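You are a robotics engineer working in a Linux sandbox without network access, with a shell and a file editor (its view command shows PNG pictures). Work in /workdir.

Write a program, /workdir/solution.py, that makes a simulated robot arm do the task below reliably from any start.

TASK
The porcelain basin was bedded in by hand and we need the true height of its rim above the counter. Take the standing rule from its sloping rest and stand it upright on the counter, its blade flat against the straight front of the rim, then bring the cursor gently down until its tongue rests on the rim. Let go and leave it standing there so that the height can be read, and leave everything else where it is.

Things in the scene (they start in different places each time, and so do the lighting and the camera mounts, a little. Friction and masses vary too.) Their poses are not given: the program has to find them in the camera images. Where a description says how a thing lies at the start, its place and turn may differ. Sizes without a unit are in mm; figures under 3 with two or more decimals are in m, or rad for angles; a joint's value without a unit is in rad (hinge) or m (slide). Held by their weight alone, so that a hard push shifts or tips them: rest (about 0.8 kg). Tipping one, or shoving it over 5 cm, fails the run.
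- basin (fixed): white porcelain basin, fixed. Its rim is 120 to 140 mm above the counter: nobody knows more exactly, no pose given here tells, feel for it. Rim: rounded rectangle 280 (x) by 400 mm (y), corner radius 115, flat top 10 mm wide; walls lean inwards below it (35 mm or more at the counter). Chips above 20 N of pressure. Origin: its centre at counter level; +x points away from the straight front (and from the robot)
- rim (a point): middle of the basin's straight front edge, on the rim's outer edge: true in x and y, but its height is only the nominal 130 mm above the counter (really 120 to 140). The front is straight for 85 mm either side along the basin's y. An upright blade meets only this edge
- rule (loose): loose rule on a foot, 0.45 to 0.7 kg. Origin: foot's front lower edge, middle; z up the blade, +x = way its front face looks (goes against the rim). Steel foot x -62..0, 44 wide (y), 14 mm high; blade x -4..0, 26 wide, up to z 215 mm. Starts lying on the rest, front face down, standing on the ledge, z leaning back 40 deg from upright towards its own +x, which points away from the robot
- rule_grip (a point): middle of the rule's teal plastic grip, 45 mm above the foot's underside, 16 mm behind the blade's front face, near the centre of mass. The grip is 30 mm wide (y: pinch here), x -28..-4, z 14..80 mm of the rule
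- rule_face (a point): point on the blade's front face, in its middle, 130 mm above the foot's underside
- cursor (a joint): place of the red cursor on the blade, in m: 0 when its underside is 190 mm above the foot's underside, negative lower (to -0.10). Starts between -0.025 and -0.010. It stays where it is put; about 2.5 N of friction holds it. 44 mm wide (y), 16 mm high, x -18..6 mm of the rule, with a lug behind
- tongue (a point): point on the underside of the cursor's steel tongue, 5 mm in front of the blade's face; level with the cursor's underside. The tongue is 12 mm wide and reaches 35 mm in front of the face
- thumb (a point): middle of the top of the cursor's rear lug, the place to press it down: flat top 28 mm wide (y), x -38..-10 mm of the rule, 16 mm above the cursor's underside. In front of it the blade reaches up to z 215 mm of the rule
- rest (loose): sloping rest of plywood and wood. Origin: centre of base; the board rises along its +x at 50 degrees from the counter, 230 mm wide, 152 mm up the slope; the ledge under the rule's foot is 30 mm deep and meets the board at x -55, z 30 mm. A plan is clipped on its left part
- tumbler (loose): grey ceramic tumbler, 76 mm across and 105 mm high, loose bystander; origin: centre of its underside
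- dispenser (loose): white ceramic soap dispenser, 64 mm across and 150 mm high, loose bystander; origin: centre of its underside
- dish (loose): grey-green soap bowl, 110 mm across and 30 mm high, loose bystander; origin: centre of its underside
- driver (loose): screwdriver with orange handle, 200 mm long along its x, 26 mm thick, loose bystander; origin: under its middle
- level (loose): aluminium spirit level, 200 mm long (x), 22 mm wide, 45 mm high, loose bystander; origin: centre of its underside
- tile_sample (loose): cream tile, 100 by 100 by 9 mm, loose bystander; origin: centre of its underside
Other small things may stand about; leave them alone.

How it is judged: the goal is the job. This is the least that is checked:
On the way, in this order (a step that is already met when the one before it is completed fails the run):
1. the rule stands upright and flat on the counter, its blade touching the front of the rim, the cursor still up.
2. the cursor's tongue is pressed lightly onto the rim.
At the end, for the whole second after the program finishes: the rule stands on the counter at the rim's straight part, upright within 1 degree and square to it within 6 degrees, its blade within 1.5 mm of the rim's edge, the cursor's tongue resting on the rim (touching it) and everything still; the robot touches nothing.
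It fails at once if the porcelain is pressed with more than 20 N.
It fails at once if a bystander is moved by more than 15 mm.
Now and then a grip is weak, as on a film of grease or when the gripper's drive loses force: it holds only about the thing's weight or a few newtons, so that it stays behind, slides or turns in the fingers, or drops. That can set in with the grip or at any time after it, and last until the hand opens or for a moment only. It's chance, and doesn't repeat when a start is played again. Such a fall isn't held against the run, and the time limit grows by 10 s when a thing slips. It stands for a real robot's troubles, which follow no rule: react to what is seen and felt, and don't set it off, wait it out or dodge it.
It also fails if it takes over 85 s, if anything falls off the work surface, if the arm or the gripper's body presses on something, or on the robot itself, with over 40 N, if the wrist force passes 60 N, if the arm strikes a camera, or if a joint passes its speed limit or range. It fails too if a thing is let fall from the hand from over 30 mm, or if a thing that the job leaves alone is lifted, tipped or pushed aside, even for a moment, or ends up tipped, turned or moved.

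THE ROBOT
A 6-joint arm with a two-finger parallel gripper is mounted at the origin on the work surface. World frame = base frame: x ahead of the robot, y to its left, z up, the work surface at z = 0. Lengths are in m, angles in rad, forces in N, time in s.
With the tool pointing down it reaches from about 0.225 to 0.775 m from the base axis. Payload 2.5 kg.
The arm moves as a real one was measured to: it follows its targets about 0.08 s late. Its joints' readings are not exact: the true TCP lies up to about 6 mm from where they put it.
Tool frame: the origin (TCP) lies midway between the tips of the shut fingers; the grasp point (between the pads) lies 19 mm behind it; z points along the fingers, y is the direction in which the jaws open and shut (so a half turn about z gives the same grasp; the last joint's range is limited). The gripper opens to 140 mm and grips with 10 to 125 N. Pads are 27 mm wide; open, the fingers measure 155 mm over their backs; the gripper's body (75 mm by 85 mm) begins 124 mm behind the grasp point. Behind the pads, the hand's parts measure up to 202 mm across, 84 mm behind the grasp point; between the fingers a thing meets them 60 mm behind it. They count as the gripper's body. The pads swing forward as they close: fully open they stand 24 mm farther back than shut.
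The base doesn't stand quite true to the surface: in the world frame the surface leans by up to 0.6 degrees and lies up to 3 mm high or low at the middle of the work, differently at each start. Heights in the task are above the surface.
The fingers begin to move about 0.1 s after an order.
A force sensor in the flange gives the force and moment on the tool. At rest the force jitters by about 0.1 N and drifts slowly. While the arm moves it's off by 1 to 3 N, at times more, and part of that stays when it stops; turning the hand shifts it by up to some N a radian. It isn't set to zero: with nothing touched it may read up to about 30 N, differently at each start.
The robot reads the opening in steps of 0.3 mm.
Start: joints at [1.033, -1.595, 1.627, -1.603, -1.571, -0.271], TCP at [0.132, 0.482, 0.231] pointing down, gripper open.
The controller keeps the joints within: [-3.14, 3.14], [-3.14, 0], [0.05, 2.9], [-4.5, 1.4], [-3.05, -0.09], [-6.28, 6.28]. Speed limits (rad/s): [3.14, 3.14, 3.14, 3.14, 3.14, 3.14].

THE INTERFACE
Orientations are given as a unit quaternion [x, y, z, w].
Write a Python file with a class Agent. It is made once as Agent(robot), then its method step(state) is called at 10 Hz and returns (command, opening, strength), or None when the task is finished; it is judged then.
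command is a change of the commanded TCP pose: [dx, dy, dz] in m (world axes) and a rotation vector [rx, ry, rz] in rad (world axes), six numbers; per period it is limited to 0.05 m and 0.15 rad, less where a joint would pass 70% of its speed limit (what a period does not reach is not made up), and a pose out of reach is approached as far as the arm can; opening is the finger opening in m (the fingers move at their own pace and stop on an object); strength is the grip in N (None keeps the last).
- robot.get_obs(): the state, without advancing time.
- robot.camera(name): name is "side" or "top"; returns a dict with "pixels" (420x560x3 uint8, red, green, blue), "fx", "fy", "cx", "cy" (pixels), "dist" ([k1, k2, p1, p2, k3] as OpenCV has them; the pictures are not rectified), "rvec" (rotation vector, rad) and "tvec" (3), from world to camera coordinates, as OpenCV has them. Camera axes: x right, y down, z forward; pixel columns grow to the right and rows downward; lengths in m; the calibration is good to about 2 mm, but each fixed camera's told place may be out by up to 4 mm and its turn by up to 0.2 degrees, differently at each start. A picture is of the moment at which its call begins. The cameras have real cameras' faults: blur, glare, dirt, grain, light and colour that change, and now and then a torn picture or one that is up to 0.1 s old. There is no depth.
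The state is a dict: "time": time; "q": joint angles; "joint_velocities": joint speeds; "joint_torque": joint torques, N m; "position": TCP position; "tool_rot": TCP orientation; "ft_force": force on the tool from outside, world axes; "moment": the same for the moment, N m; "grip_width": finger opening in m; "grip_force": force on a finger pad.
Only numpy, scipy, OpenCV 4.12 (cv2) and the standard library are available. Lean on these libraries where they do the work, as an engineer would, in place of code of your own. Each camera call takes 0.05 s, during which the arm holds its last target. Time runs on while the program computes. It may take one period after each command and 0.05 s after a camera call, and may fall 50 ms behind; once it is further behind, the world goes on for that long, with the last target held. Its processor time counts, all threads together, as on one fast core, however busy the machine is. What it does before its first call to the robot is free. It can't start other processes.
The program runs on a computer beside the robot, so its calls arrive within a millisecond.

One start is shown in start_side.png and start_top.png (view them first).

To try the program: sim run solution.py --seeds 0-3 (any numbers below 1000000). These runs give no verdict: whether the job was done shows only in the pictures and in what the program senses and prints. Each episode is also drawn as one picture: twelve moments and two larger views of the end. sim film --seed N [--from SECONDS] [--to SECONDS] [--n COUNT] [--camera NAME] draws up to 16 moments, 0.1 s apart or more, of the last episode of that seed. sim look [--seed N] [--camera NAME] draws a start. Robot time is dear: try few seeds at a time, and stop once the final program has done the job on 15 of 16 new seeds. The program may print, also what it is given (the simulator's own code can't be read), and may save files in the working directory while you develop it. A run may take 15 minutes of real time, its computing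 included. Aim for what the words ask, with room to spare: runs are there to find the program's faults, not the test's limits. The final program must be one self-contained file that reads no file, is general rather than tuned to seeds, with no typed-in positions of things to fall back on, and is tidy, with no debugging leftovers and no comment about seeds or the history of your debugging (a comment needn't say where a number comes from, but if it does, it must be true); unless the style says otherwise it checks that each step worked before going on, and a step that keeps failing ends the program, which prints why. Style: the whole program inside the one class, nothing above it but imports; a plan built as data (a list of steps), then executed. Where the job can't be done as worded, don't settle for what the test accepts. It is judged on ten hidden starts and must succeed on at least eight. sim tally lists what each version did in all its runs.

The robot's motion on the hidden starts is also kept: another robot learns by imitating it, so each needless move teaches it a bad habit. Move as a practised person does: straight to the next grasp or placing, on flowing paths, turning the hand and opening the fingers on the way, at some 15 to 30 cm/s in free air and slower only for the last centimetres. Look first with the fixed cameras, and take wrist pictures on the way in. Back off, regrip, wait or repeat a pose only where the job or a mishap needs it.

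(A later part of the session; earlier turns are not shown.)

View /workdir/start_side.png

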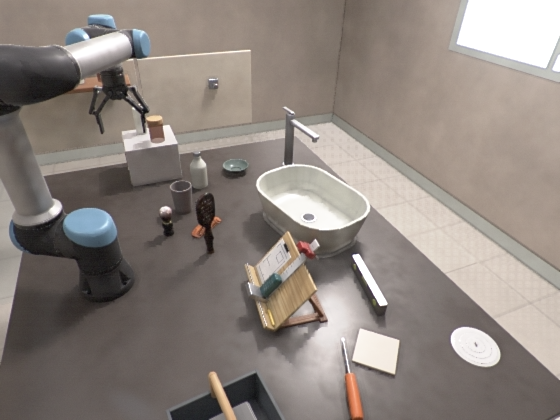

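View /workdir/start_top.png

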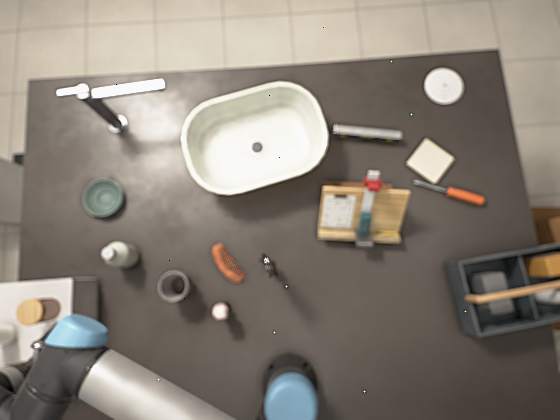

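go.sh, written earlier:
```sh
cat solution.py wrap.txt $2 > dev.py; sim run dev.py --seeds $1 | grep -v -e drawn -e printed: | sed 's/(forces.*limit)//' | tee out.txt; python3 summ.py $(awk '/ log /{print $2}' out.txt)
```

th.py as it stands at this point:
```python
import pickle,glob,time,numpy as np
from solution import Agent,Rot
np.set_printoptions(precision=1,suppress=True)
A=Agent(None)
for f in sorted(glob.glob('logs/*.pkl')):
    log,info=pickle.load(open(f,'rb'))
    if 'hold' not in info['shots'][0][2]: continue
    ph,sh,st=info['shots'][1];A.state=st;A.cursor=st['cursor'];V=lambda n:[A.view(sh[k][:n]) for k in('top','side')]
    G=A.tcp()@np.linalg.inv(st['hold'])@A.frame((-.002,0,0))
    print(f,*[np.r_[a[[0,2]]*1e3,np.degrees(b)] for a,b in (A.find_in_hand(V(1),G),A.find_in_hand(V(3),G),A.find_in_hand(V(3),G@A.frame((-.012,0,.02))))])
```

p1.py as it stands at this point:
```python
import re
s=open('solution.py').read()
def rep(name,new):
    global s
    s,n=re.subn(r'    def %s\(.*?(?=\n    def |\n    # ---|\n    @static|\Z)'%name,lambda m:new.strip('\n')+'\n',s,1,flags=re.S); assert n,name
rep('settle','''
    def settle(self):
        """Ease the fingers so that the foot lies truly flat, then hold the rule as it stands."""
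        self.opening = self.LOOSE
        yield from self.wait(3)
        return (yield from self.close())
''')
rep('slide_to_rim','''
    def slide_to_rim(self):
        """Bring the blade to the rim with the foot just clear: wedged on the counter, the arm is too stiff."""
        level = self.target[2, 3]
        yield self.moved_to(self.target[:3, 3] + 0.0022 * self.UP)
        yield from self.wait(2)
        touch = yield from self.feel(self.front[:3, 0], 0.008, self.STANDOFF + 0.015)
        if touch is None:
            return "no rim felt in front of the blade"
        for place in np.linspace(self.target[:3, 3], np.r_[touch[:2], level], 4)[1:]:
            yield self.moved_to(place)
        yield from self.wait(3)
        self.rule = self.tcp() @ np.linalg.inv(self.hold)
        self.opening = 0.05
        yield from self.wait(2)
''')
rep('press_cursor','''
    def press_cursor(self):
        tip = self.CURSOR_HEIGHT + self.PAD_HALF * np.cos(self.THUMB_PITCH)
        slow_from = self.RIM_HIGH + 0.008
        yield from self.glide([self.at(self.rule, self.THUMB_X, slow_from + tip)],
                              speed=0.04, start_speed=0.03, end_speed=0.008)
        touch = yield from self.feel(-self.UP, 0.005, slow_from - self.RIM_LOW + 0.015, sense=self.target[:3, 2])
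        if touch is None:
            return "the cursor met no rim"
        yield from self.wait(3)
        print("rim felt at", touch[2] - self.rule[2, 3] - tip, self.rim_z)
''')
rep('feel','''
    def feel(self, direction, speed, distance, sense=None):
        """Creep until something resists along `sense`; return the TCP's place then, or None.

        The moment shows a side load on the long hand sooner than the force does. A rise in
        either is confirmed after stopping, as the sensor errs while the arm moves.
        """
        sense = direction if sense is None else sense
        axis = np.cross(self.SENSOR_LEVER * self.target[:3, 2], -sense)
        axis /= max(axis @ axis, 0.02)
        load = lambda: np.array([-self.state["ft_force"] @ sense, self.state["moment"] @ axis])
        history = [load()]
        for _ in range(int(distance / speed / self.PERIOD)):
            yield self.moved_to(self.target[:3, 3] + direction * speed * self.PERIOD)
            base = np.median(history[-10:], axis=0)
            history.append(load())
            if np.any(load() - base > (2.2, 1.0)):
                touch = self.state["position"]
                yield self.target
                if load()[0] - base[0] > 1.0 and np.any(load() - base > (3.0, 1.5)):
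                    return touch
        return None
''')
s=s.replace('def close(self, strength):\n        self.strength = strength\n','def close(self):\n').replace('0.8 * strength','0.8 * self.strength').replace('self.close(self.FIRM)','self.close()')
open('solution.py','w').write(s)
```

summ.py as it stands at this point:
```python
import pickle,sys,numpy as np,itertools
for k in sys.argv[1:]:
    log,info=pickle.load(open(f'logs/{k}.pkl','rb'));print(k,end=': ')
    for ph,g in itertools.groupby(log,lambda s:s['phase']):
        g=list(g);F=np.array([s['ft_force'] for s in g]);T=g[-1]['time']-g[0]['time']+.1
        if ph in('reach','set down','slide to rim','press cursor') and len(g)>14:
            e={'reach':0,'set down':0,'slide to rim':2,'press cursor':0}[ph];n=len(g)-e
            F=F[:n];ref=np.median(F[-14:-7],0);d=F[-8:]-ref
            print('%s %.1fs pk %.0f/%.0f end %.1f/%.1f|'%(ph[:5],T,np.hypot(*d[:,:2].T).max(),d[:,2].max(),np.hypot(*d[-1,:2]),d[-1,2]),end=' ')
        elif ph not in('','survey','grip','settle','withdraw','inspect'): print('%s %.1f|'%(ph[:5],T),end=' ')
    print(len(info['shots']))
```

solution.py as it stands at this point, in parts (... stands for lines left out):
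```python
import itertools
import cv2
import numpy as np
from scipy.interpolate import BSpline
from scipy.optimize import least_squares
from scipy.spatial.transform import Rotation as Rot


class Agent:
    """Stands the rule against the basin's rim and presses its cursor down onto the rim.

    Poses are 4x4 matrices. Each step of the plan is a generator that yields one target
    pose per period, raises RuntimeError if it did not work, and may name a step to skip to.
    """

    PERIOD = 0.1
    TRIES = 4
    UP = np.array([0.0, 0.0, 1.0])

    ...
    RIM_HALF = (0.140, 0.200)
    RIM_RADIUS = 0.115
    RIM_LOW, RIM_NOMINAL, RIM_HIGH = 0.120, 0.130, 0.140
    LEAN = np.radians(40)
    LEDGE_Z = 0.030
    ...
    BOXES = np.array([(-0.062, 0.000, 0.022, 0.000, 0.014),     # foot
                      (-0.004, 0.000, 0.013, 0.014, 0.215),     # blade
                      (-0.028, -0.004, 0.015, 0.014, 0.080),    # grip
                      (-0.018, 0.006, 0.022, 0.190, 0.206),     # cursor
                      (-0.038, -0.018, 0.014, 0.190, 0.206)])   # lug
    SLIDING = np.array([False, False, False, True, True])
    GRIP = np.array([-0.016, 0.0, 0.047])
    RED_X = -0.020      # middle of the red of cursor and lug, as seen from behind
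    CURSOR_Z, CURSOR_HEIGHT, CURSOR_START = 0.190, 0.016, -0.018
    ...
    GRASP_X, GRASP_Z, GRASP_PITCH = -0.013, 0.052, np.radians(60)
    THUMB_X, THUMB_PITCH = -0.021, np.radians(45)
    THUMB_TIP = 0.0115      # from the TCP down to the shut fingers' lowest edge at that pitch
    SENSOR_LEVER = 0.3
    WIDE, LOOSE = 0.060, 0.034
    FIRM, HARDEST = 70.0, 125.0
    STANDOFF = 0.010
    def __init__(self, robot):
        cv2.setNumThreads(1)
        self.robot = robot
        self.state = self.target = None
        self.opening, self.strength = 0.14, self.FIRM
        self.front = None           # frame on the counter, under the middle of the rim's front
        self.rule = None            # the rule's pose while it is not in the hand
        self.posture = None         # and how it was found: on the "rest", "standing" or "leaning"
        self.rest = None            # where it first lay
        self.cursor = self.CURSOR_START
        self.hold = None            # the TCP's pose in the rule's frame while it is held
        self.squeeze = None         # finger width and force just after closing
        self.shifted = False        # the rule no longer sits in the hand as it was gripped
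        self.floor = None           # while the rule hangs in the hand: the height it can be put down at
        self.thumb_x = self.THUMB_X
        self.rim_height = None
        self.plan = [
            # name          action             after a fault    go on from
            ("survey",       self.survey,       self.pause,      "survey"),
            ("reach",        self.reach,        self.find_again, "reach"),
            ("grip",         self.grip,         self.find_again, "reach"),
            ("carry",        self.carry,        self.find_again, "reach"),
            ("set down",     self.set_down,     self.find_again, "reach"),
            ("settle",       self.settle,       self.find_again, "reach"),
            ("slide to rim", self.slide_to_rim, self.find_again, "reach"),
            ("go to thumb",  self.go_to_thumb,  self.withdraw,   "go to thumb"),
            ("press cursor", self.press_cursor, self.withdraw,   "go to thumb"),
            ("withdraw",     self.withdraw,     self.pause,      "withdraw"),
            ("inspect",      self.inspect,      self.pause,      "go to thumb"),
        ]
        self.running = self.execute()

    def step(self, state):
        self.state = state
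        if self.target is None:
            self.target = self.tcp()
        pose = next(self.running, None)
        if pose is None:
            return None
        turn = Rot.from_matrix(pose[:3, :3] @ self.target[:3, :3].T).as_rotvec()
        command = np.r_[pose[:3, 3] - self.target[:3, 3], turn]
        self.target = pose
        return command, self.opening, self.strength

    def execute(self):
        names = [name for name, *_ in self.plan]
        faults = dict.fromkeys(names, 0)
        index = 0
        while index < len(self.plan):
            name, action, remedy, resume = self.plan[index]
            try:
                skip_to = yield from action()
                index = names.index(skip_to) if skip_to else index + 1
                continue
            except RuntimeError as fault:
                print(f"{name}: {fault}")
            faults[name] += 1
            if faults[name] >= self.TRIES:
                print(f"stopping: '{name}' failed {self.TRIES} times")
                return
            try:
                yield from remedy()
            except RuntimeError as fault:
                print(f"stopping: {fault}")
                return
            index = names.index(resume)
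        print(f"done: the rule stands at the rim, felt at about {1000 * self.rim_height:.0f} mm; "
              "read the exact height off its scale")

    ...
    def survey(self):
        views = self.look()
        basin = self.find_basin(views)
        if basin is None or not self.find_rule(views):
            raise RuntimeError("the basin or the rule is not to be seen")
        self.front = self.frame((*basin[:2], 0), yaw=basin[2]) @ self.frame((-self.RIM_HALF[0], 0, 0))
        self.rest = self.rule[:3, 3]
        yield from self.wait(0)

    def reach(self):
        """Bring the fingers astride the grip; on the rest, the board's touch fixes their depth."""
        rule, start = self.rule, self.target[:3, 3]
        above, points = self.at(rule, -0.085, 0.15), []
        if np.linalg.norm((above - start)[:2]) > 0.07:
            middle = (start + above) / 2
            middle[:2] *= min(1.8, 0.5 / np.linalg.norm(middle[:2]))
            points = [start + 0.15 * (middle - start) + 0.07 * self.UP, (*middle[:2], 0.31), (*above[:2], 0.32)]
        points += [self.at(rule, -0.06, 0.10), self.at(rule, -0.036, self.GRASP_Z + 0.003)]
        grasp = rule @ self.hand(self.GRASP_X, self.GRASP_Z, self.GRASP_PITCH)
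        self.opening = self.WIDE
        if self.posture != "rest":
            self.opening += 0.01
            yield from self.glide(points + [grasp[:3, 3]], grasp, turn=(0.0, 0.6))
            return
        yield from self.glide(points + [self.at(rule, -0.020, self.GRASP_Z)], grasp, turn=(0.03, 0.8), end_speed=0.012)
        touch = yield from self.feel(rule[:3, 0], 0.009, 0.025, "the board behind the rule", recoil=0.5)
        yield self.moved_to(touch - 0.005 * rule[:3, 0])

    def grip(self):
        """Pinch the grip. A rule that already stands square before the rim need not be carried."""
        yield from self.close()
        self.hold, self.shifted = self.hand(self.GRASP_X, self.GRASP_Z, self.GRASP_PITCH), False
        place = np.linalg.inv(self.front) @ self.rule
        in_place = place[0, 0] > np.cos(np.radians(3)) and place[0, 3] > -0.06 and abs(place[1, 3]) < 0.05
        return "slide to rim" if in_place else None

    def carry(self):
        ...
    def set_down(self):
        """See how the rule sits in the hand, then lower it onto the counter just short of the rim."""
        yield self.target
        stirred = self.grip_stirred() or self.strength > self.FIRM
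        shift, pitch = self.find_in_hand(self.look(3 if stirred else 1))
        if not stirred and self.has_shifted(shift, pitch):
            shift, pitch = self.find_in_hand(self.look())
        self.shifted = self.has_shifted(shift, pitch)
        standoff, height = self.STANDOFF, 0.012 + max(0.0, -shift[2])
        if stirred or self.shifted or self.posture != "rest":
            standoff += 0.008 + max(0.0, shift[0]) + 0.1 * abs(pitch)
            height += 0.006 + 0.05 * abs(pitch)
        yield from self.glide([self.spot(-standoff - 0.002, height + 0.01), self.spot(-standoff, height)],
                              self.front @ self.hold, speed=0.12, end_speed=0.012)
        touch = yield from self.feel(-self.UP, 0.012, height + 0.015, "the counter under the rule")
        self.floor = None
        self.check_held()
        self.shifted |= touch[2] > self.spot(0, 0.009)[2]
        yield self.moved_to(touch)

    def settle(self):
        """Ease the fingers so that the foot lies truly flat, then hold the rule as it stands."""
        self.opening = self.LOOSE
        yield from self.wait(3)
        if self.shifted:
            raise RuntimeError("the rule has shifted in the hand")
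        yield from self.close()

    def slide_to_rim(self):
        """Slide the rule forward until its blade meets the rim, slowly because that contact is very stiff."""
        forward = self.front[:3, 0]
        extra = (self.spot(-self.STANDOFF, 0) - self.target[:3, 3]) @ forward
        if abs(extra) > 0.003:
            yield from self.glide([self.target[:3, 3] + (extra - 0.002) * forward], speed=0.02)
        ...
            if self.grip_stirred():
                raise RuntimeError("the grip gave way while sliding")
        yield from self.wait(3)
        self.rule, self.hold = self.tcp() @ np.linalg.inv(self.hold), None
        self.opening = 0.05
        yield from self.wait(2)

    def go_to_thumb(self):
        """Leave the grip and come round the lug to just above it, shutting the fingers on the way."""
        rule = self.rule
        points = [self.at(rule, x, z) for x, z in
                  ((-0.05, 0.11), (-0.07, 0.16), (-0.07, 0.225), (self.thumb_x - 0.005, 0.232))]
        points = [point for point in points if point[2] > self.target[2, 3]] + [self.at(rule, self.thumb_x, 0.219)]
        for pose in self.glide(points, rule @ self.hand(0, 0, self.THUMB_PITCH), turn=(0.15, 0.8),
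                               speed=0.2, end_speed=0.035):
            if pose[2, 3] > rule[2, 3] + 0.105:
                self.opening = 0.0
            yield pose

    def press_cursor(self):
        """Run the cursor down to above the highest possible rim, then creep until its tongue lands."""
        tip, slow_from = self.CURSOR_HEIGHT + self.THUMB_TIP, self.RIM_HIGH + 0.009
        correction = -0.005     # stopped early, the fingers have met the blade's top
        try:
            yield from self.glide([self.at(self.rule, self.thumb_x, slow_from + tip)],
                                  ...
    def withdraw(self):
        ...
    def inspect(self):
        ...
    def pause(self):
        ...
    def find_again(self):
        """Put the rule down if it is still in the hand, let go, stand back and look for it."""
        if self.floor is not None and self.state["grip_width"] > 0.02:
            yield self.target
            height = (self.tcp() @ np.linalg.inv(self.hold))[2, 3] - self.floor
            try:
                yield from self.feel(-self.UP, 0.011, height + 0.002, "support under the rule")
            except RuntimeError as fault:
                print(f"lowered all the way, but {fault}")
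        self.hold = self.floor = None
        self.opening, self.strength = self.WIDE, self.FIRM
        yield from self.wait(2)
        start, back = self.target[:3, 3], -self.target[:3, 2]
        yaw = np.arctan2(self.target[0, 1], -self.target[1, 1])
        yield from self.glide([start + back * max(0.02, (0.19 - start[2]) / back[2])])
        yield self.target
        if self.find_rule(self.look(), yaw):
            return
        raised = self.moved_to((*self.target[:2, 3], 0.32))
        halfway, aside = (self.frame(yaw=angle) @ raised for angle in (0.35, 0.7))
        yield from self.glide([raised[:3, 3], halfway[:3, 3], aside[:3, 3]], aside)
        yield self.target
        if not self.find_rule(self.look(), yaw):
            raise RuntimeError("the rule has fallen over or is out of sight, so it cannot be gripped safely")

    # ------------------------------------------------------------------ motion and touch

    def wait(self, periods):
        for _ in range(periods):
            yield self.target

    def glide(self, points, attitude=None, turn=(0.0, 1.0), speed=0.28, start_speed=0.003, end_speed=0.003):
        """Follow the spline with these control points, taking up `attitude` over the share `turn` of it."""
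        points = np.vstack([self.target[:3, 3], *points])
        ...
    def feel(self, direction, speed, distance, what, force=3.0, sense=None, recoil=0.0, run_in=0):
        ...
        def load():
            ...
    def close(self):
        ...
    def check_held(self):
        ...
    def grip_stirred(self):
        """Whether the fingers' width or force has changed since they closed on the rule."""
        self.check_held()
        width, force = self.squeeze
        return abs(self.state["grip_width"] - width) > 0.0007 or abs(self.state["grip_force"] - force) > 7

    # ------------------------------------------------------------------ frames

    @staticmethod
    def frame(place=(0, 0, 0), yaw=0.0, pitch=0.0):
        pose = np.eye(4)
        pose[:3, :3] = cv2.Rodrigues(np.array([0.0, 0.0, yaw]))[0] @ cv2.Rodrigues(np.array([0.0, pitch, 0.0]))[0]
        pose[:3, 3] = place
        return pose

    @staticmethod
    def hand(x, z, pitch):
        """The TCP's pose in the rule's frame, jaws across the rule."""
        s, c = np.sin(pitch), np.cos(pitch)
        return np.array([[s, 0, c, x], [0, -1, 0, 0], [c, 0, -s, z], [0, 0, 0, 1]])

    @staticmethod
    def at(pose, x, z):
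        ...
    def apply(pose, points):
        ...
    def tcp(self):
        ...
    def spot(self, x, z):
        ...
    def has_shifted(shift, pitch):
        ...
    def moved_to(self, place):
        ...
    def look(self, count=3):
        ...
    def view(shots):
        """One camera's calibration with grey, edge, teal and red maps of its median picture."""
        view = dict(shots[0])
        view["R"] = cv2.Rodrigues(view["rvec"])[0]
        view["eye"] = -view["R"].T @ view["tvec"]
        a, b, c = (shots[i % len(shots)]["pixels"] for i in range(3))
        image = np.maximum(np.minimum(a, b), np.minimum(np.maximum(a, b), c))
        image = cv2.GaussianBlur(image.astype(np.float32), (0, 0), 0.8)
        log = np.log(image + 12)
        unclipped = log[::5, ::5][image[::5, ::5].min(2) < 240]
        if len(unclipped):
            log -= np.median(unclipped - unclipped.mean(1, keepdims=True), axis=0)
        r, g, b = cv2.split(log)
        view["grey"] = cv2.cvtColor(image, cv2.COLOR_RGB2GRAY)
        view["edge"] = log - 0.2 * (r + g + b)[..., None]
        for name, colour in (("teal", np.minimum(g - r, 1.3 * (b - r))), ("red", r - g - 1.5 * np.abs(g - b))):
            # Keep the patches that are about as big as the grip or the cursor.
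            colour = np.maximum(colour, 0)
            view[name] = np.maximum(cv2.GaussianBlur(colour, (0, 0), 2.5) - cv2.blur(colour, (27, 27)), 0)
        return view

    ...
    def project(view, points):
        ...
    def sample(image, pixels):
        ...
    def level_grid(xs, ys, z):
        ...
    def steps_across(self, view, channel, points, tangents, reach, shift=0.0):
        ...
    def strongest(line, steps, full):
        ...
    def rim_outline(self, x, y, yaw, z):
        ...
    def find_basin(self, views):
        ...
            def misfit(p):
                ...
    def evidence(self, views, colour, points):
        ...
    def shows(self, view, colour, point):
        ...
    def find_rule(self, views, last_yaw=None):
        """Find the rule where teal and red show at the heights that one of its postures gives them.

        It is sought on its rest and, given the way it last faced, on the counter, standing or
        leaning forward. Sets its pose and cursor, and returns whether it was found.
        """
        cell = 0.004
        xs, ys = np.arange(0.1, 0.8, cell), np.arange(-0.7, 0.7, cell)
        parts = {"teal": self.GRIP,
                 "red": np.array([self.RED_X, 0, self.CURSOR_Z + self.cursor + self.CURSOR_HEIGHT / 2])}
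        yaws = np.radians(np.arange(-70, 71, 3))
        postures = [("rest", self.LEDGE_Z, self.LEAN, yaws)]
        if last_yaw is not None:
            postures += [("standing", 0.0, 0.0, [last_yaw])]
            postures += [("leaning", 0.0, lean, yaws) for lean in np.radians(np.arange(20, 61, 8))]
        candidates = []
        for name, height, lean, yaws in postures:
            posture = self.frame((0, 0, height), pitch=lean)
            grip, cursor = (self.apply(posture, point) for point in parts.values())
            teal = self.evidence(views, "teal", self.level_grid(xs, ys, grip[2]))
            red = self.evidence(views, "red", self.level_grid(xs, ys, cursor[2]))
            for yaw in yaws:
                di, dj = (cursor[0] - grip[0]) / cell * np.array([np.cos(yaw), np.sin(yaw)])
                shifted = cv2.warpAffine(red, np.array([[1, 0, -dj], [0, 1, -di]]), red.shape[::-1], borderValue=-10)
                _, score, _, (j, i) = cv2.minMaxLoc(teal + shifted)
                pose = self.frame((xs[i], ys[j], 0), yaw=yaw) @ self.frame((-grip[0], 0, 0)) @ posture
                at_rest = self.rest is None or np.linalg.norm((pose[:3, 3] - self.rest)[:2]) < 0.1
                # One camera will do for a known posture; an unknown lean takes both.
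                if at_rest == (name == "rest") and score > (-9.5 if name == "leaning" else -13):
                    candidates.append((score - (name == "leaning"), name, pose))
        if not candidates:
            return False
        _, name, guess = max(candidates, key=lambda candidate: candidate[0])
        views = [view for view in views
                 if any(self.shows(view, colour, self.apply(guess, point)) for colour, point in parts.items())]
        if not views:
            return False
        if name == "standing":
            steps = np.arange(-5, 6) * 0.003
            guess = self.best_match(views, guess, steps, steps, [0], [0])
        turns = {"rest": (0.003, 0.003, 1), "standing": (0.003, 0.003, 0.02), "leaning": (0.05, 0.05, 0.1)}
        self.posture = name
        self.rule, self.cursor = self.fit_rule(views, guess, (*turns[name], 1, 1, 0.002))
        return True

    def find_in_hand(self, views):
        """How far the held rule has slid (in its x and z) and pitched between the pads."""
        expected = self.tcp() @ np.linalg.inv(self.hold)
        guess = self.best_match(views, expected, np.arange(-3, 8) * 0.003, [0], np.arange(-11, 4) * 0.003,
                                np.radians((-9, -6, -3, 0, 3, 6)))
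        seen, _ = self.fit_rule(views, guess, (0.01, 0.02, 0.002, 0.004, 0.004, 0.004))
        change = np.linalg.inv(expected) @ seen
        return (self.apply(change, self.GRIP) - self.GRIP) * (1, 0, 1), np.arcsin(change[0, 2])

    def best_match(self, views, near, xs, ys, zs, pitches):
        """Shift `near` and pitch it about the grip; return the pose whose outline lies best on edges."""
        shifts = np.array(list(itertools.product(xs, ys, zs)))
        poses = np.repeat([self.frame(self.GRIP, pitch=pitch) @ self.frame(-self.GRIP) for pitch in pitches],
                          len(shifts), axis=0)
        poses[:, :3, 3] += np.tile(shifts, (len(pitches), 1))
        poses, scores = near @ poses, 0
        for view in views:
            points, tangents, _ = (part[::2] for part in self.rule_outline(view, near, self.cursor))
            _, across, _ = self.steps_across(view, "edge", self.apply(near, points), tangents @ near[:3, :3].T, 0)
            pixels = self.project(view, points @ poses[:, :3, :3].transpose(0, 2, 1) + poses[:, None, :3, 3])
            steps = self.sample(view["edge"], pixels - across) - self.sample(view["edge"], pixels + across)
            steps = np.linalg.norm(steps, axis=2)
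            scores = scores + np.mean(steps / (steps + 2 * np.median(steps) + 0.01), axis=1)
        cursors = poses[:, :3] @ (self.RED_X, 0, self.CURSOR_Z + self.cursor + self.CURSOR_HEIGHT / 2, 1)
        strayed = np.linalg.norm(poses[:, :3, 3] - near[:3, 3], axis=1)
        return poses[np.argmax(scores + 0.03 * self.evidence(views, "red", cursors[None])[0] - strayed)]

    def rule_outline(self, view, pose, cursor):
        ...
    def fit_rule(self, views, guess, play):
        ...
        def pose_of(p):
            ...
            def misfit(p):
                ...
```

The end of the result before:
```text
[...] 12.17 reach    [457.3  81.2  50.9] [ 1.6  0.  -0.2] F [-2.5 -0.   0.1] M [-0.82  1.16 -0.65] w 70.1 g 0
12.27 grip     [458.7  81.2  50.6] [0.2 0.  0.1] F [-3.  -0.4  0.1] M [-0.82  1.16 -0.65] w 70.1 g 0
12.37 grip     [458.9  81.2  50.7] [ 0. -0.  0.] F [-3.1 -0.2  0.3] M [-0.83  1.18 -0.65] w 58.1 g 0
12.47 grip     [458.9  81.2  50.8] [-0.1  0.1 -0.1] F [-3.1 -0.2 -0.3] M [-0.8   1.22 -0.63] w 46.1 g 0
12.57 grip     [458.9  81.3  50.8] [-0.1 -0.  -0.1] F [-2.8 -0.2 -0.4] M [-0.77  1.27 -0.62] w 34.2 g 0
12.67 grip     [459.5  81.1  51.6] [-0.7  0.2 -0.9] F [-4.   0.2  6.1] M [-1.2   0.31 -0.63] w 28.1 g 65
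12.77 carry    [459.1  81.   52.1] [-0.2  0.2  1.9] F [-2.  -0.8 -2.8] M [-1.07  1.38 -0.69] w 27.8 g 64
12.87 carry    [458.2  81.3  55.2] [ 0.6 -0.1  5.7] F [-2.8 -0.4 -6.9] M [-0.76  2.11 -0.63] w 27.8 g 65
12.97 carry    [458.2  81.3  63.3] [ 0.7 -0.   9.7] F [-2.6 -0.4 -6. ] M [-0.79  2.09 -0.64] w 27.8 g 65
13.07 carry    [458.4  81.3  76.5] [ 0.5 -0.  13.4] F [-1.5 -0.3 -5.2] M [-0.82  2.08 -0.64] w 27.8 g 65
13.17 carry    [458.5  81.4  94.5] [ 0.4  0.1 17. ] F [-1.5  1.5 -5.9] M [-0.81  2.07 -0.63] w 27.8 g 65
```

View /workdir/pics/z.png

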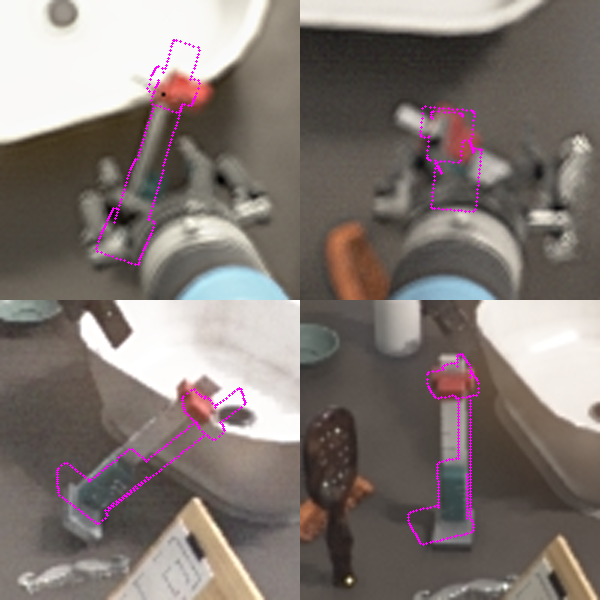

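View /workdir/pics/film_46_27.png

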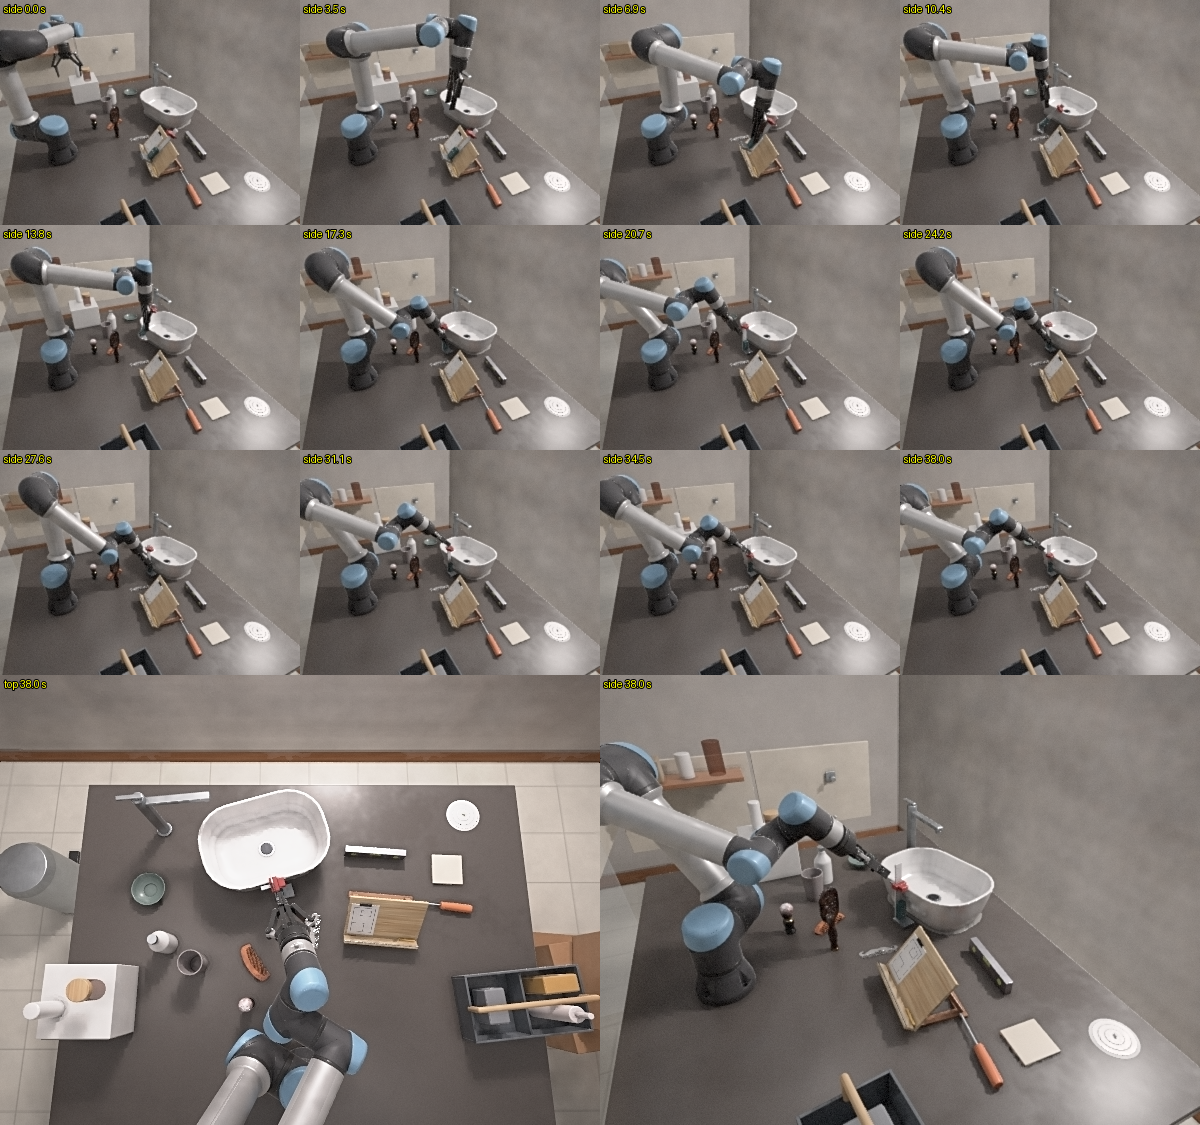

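```bash
cd /workdir; cat > p7.py <<'E'
s=open('solution.py').read()
def sub(a,b):
    global s
    assert a in s,a
    s=s.replace(a,b)
sub('''            colour = np.maximum(colour, 0)
''','''            colour = view[name + " sharp"] = np.maximum(colour, 0)
''')
sub('''    def find_in_hand(''','''    def facing(self, views, standing):
        """Turn a standing rule's pose about the grip to where the cursor's shape and the outline fit best."""
        corners = np.array([list(itertools.product((x0, x1), (-y, y), (z0 + self.cursor, z1 + self.cursor)))
                            for x0, x1, y, z0, z1 in self.BOXES[self.SLIDING]])
        half, play = 16, 4
        shifts = np.mgrid[-play:play + 1, -play:play + 1][::-1].reshape(2, -1).T[:, None]
        candidates = []
        for yaw in np.radians(np.arange(-180, 180, 10)):
            pose, score = standing @ self.frame(self.GRIP, yaw=yaw) @ self.frame(-self.GRIP), 0.0
            for view in views:
                pixels = self.project(view, self.apply(pose, corners))
                centre = pixels.mean((0, 1))
                template = np.zeros((4 * (2 * half + 1),) * 2, np.float32)
                for box in pixels:
                    outline = np.round(4 * (box - centre + half) + 1.5).astype(np.int32)
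                    cv2.fillConvexPoly(template, cv2.convexHull(outline), 1.0)
                template = cv2.GaussianBlur(cv2.resize(template, None, fx=0.25, fy=0.25, interpolation=cv2.INTER_AREA), (0, 0), 1.2)
                patch = cv2.getRectSubPix(view["red sharp"], (2 * (half + play) + 1,) * 2, tuple(centre))
                shape = cv2.matchTemplate(patch, template, cv2.TM_CCOEFF_NORMED)
                edges = self.edge_support(view, pose, pose[None], shifts)
                score += W * shape.max() + edges.max()
            candidates.append((score, pose))
        self.dbg=[c[0] for c in candidates]
        return max(candidates, key=lambda candidate: candidate[0])[1]

    def edge_support(self, view, near, poses, shifts=0.0):
        """How well the outline lies on the picture's edges, for poses close to `near` or for pixel shifts."""
        points, tangents, _ = (part[::2] for part in self.rule_outline(view, near, self.cursor))
        _, across, _ = self.steps_across(view, "edge", self.apply(near, points), tangents @ near[:3, :3].T, 0)
        pixels = self.project(view, points @ poses[:, :3, :3].transpose(0, 2, 1) + poses[:, None, :3, 3]) + shifts
        steps = np.linalg.norm(self.sample(view["edge"], pixels - across) - self.sample(view["edge"], pixels + across), axis=2)
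        return np.mean(steps / (steps + 2 * np.median(steps) + 0.01), axis=1)

    def find_in_hand(''')
a=s.index("        poses, scores = near @ poses, 0"); b=s.index("        cursors = poses")
s=s[:a]+'''        poses = near @ poses
        scores = sum(self.edge_support(view, near, poses) for view in views)
'''+s[b:]
open('solution.py','w').write(s)
E
python3 p7.py; cat > t8.py <<'E'
import pickle,glob,time,sys,numpy as np,cv2,solution
from solution import Agent,Rot
for f in sorted(glob.glob('logs/*.pkl')+glob.glob('old/*.pkl')):
    log,info=pickle.load(open(f,'rb'));A=Agent(None)
    for i,(ph,sh,st) in enumerate(info['shots']):
        if 'hold' not in st or i==0: continue
        A.state=st;T=A.tcp();A.cursor=st['cursor'];A.rest=np.array([9,9,9.])
        if ph in('inspect','withdraw'):
            A.cursor=min(s['position'][2] for s in log if s['phase']=='press cursor')-st['rule'][2,3]-0.0275-0.19
        elif ph not in('settle','slide to rim') and not('59101' in f and ph=='carry'): continue
        vs=[A.view(sh[n]) for n in('top','side')]
        if ph in('inspect','withdraw'): G=st['rule']
        else:
            A.find_rule(vs,np.arctan2(T[0,1],-T[1,1]));G=A.rule
        o=[]
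        for w in (0,1,2,4,100):
            solution.W=w;t=time.time();P=np.linalg.inv(G)@A.facing(vs,G);o.append(round(np.degrees(np.arctan2(P[1,0],P[0,0]))))
        print(f,ph,o,round(time.time()-t,2))
E
python3 t8.py
```

```text
logs/11735.pkl inspect [-10, -10, -10, -120, -120] 0.12
logs/17036.pkl inspect [-10, -10, -10, -10, 0] 0.12
logs/20700.pkl inspect [-10, -10, -10, -10, -10] 0.12
logs/29307.pkl inspect [0, 0, -10, -10, -10] 0.12
logs/30045.pkl inspect [-10, -10, -10, -10, -10] 0.12
logs/49529.pkl settle [80, 80, 80, 80, 80] 0.17
logs/49529.pkl inspect [80, 80, 80, -30, 90] 0.16
logs/59101.pkl carry [70, 70, 70, 70, -170] 0.16
logs/59101.pkl inspect [100, 100, 100, 90, 90] 0.16
logs/72042.pkl inspect [0, 0, 0, 0, 120] 0.16
logs/73309.pkl inspect [-10, -10, 0, 0, -110] 0.16
logs/88899.pkl inspect [0, 0, 0, 0, 120] 0.16
logs/94503.pkl settle [0, 0, 0, -10, -120] 0.12
logs/94503.pkl inspect [-10, -10, -10, -10, -10] 0.11
logs/95522.pkl slide to rim [10, 10, 10, 130, 130] 0.17
logs/95522.pkl inspect [-10, -10, -10, -120, -120] 0.12
old/2356.pkl withdraw [0, 0, -10, -10, -10] 0.12
old/24163.pkl withdraw [0, 0, 0, 120, 120] 0.16
old/32696.pkl withdraw [0, 0, 0, 160, -90] 0.19
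old/36782.pkl withdraw [-10, -10, -10, -10, -20] 0.19
old/37161.pkl withdraw [-20, -10, 0, 0, 120] 0.19
old/45578.pkl withdraw [0, 0, 0, -10, -10] 0.19
old/58464.pkl withdraw [0, 0, 0, 0, 120] 0.19
old/6738.pkl withdraw [0, 0, 0, 0, -110] 0.17
old/73057.pkl withdraw [-10, 0, 0, -110, -110] 0.16
old/80471.pkl withdraw [0, 0, 0, 0, 0] 0.18
old/86675.pkl withdraw [0, 0, 0, 0, 0] 0.13
old/87625.pkl withdraw [0, 0, 0, -110, -110] 0.17
old/98549.pkl withdraw [0, 0, 0, -110, 120] 0.17
old/9855.pkl withdraw [0, 0, 0, 0, 120] 0.17
```

```bash
cd /workdir; cat > p8.py <<'E'
import re
s=open('solution.py').read()
def rep(name,new):
    global s
    s,n=re.subn(r'    def %s\(.*?(?=\n    def |\n    # ---|\n    @static|\Z)'%name,lambda m:new.strip('\n')+'\n',s,count=1,flags=re.S); assert n,name
def sub(a,b):
    global s
    assert a in s,a
    s=s.replace(a,b)
sub('colour = view[name + " sharp"] = ','colour = ')
rep('facing','''
    def twist(self, views, standing):
        """The turn about the grip, to 10 degrees, that fits a standing rule's outline to the pictures."""
        shifts = np.mgrid[-4:5, -4:5].reshape(2, -1).T[:, None]

        def support(yaw):
            pose = standing @ self.about_grip(yaw=yaw)
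            return sum(self.edge_support(view, pose, pose[None], shifts).max() for view in views)

        return max(np.radians(np.arange(-180, 180, 10)), key=support)
''')
sub("[self.frame(self.GRIP, pitch=pitch) @ self.frame(-self.GRIP) for pitch in pitches],\n                          len(shifts), axis=0)","[self.about_grip(pitch=pitch) for pitch in pitches], len(shifts), axis=0)")
sub('''    @staticmethod
    def hand(''','''    def about_grip(self, yaw=0.0, pitch=0.0):
        return self.frame(self.GRIP, yaw, pitch) @ self.frame(-self.GRIP)

    @staticmethod
    def hand(''')
sub('''            steps = np.arange(-5, 6) * 0.003
''','''            twist, steps = self.twist(views, guess), np.arange(-5, 6) * 0.003
            if abs(twist) > np.radians(25):     # less than that, the closing pads will square
                guess = guess @ self.about_grip(yaw=twist)
''')
sub('''        self.shifted = self.has_shifted(shift, pitch)
        standoff, height = self.STANDOFF, 0.012 + max(0.0, -shift[2])
''','''        self.shifted = self.has_shifted(shift, pitch)
        standoff, height = self.STANDOFF, 0.012 + max(0.0, -shift[2])
        if self.posture == "leaning":
            # Picked up after a fall, it may face any way: stand it well clear, to be gripped afresh.
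            self.shifted, standoff, height = True, 0.05, height + 0.01
''')
sub('"the rule has shifted in the hand"','"the rule does not sit right in the hand"')
rep('inspect','''
    def inspect_rule(self):
        """See that the rule still stands where it was left, facing the rim."""
        yield self.target
        self.views = self.look()
        self.cursor = self.rim_height - self.CURSOR_Z
        if not any(self.shows(view, "teal", self.apply(self.rule, self.GRIP)) for view in self.views):
            raise RuntimeError("the rule is not to be seen standing at the rim")
        if abs(self.twist(self.views, self.rule)) > np.radians(35):
            raise RuntimeError("the rule does not face the rim")

    def inspect_cursor(self):
        yield from self.wait(0)
        heights = np.arange(0.10, 0.19, 0.002)
        column = np.array([self.at(self.rule, self.RED_X, z + self.CURSOR_HEIGHT / 2) for z in heights])
        if heights[self.evidence(self.views, "red", column[None]).argmax()] > self.rim_height + 0.018:
            raise RuntimeError("the cursor is still up")
''')
a=s.index("            # name   ");b=s.index("        ]\n        self.running")
rows=[("survey","survey","pause","survey"),("reach","reach","find_again","reach"),("grip","grip","find_again","reach"),("carry","carry","find_again","reach"),("set down","set_down","find_again","reach"),("settle","settle","find_again","reach"),("slide to rim","slide_to_rim","find_again","reach"),("go to thumb","go_to_thumb","withdraw","go to thumb"),("press cursor","press_cursor","withdraw","go to thumb"),("withdraw","withdraw","pause","withdraw"),("inspect rule","inspect_rule","pause","inspect rule"),("inspect cursor","inspect_cursor","pause","go to thumb")]
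t="            # name             action               after a fault    go on from\n"
for n,ac,r,g in rows: t+='            (%-18s%-21s%-17s"%s"),\n'%('"%s",'%n,'self.%s,'%ac,'self.%s,'%r,g)
s=s[:a]+t+s[b:]
sub("        self.rim_height = None\n","        self.rim_height = None\n        self.views = None           # the pictures of the finished job\n")
# steps that only look need not be generators
sub("        yield from self.wait(0)\n        heights","        heights")
sub("        yield from self.wait(0)\n","")
sub("skip_to = yield from action()","skip_to = yield from action() or ()")
sub("Each step of the plan is a generator that yields one target\n    pose per period, raises RuntimeError if it did not work, and may name a step to skip to.","A step of the plan yields one target pose per period (unless it only\n    looks), raises RuntimeError if it did not work, and may return the name of a step to skip to.")
sub('''        if self.find_rule(self.look(), yaw):
            return
        raised = self.moved_to((*self.target[:2, 3], 0.32))
        halfway, aside = (self.frame(yaw=angle) @ raised for angle in (0.35, 0.7))
        yield from self.glide([raised[:3, 3], halfway[:3, 3], aside[:3, 3]], aside)
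        yield self.target
        if not self.find_rule(self.look(), yaw):
            raise RuntimeError("the rule has fallen over or is out of sight, so it cannot be gripped safely")
''','''        if not self.find_rule(self.look(), yaw):
            raised = self.moved_to((*self.target[:2, 3], 0.32))
            halfway, aside = (self.frame(yaw=angle) @ raised for angle in (0.35, 0.7))
            yield from self.glide([raised[:3, 3], halfway[:3, 3], aside[:3, 3]], aside)
            yield self.target
            if not self.find_rule(self.look(), yaw):
                raise RuntimeError("the rule has fallen over or is out of sight, so it cannot be gripped safely")
        if self.rule[:3, 1] @ self.front[:3, 1] < np.cos(np.radians(115)):
            raise RuntimeError("the rule has its back to the basin, where the hand cannot get behind it")
        if self.CURSOR_Z + self.cursor < self.RIM_HIGH + 0.008:
            raise RuntimeError("the cursor has been knocked down too far to pass over the rim")
''')
sub('''        if np.linalg.norm((above - start)[:2]) > 0.07:
            middle''','''        grasp = rule @ self.hand(self.GRASP_X, self.GRASP_Z, self.GRASP_PITCH)
        way = np.linalg.norm((above - start)[:2])
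        if way > 0.3:
            middle''')
sub('''(*above[:2], 0.32)]
''','''(*above[:2], 0.32)]
        elif way > 0.05 or grasp[:3, 1] @ self.target[:3, 1] < 0.9:
            points = [(*start[:2], 0.3), (*above[:2], 0.32), above + 0.1 * self.UP]
''')
sub('''self.GRASP_Z + 0.003)]
        grasp = rule @ self.hand(self.GRASP_X, self.GRASP_Z, self.GRASP_PITCH)
''','''self.GRASP_Z + 0.003)]
''')
sub("grasp, turn=(0.0, 0.6))","grasp, turn=(0.05, 0.55))")
open('solution.py','w').write(s)
E
python3 p8.py; sed -i "s/'withdraw','inspect')/'withdraw','inspect rule','inspect cursor')/" summ.py
python3 - <<'E'
import pickle,glob,numpy as np
from solution import Agent
for f in sorted(glob.glob('logs/*.pkl')+glob.glob('old/*.pkl')):
    log,info=pickle.load(open(f,'rb'));ph,sh,st=info['shots'][-1]
    if ph not in('inspect','withdraw') or 'hold' not in st: continue
    A=Agent(None);A.rule=st['rule'];A.rim_height=min(s['position'][2] for s in log if s['phase']=='press cursor')-st['rule'][2,3]-0.0275
    A.look=lambda:[A.view(sh[n]) for n in('top','side')]
    try: list(A.inspect_rule());A.inspect_cursor();r='ok'
    except RuntimeError as e:r=e
    print(f,r,[round(float(A.sample(v['teal'],A.project(v,A.apply(A.rule,A.GRIP)[None,None]))[0,0]),2) for v in A.views],end=' | ')
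E
sh go.sh 27-28 inj.txt;  ls -t pics | head -3
```

```text
logs/11735.pkl ok [0.02, 0.17] | logs/17036.pkl ok [0.0, 0.18] | logs/20700.pkl ok [0.0, 0.06] | logs/29307.pkl ok [0.0, 0.07] | logs/30045.pkl ok [0.0, 0.05] | logs/49529.pkl the rule is not to be seen standing at the rim [0.0, 0.0] | logs/59101.pkl the rule is not to be seen standing at the rim [0.02, 0.0] | logs/72042.pkl ok [0.0, 0.16] | logs/73309.pkl ok [0.03, 0.19] | logs/88899.pkl ok [0.0, 0.22] | logs/94503.pkl ok [0.0, 0.09] | logs/95522.pkl ok [0.0, 0.19] | old/2356.pkl ok [0.0, 0.14] | old/24163.pkl ok [0.01, 0.14] | old/32696.pkl ok [0.0, 0.14] | old/36782.pkl ok [0.01, 0.05] | old/37161.pkl ok [0.0, 0.16] | old/45578.pkl ok [0.0, 0.04] | old/58464.pkl ok [0.0, 0.08] | old/6738.pkl ok [0.0, 0.16] | old/73057.pkl ok [0.0, 0.15] | old/80471.pkl ok [0.0, 0.14] | old/86675.pkl ok [0.0, 0.13] | old/87625.pkl ok [0.0, 0.09] | old/98549.pkl ok [0.0, 0.21] | old/9855.pkl ok [0.0, 0.11] | seed 27: ran (53.93 s, 1.02 s of it while the program computed)
  peaks : {'wrist_N': 15.85, 'joint_speed': 0.39}
    log 49529
    carry: the rule has slipped out of the hand
    settle: the rule does not sit right in the hand
    settle: the rule does not sit right in the hand
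    inspect rule: the rule is not to be seen standing at the rim
    inspect rule: the rule is not to be seen standing at the rim
    inspect rule: the rule is not to be seen standing at the rim
    inspect rule: the rule is not to be seen standing at the rim
    stopping: 'inspect rule' failed 4 times
seed 28: ran (13.74 s, 0.34 s of it while the program computed)
  peaks : {'wrist_N': 12.7, 'joint_speed': 0.27}
    log 59101
    carry: the rule has slipped out of the hand
    stopping: the rule has fallen over or is out of sight, so it cannot be gripped safely
2 run
49529: reach 5.4s pk 5/6 end 0.4/-1.1| carry 2.6| reach 3.2s pk 1/1 end 0.8/-0.7| carry 2.7| set d 3.8s pk 4/14 end 0.8/8.1| reach 4.7s pk 1/-0 end 0.6/-0.8| carry 3.8| set d 2.5s pk 2/10 end 0.8/5.1| reach 1.3| slide 5.4s pk 7/5 end 4.1/3.2| go to 1.6| press 4.6s pk 5/7 end 4.5/6.3| 12
59101: reach 5.9s pk 5/8 end 1.0/-1.5| carry 5.2| 3
film_48_28.png
film_48_27.png
z.png
```

View /workdir/pics/film_48_27.png

```bash
cd /workdir; python3 - <<'E'
import pickle,numpy as np,cv2
from solution import Agent
A=Agent(None);cols=[]
for k,idx,pt in ((49529,4,(.53,.07,.1)),(49529,6,(.55,.07,.1)),(49529,-1,(.55,.07,.1)),(59101,-1,(.45,.05,.05))):
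    log,info=pickle.load(open(f'logs/{k}.pkl','rb'));ph,sh,st=info['shots'][idx];r=[];print([s[0] for s in info['shots']])
    for n in('top','side'):
        v=A.view(sh[n]);x,y=(A.project(v,np.array(pt))-65).astype(int)
        im=np.mean([s['pixels'] for s in sh[n]],0).astype(np.uint8)
        r.append(cv2.resize(im[y:y+130,x:x+130,::-1],(455,455),interpolation=cv2.INTER_CUBIC))
    cols.append(np.vstack(r))
cv2.imwrite('pics/z.png',np.hstack(cols))
E
```

View /workdir/pics/z.png

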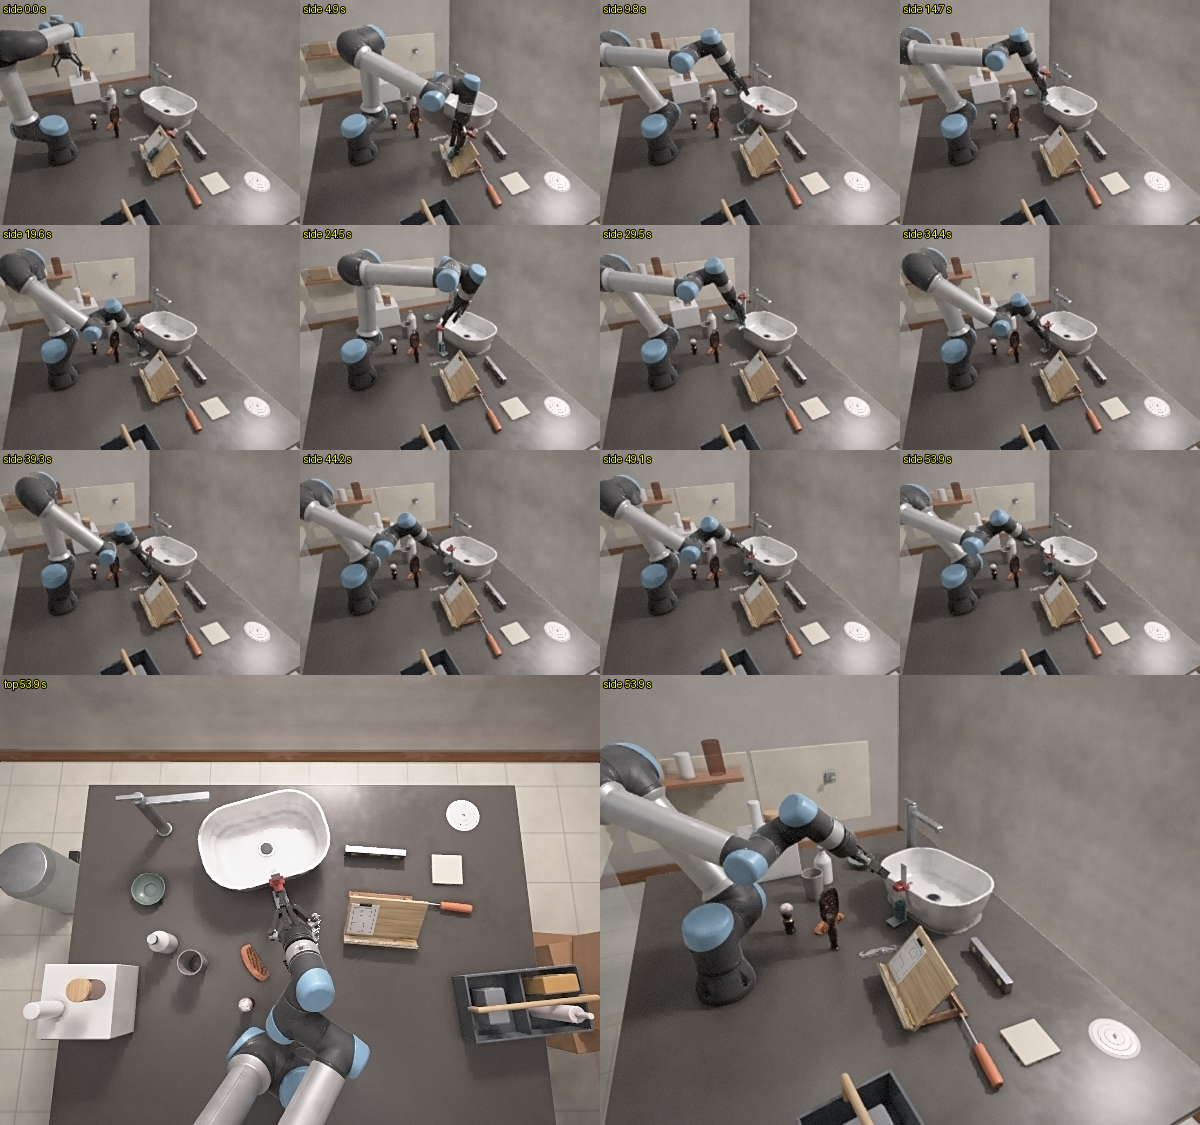

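```text
['survey', 'carry', 'set down', 'set down', 'settle', 'set down', 'set down', 'settle', 'inspect rule', 'inspect rule', 'inspect rule', 'inspect rule']
['survey', 'carry', 'set down', 'set down', 'settle', 'set down', 'set down', 'settle', 'inspect rule', 'inspect rule', 'inspect rule', 'inspect rule']
['survey', 'carry', 'set down', 'set down', 'settle', 'set down', 'set down', 'settle', 'inspect rule', 'inspect rule', 'inspect rule', 'inspect rule']
['survey', 'carry', 'carry']
```

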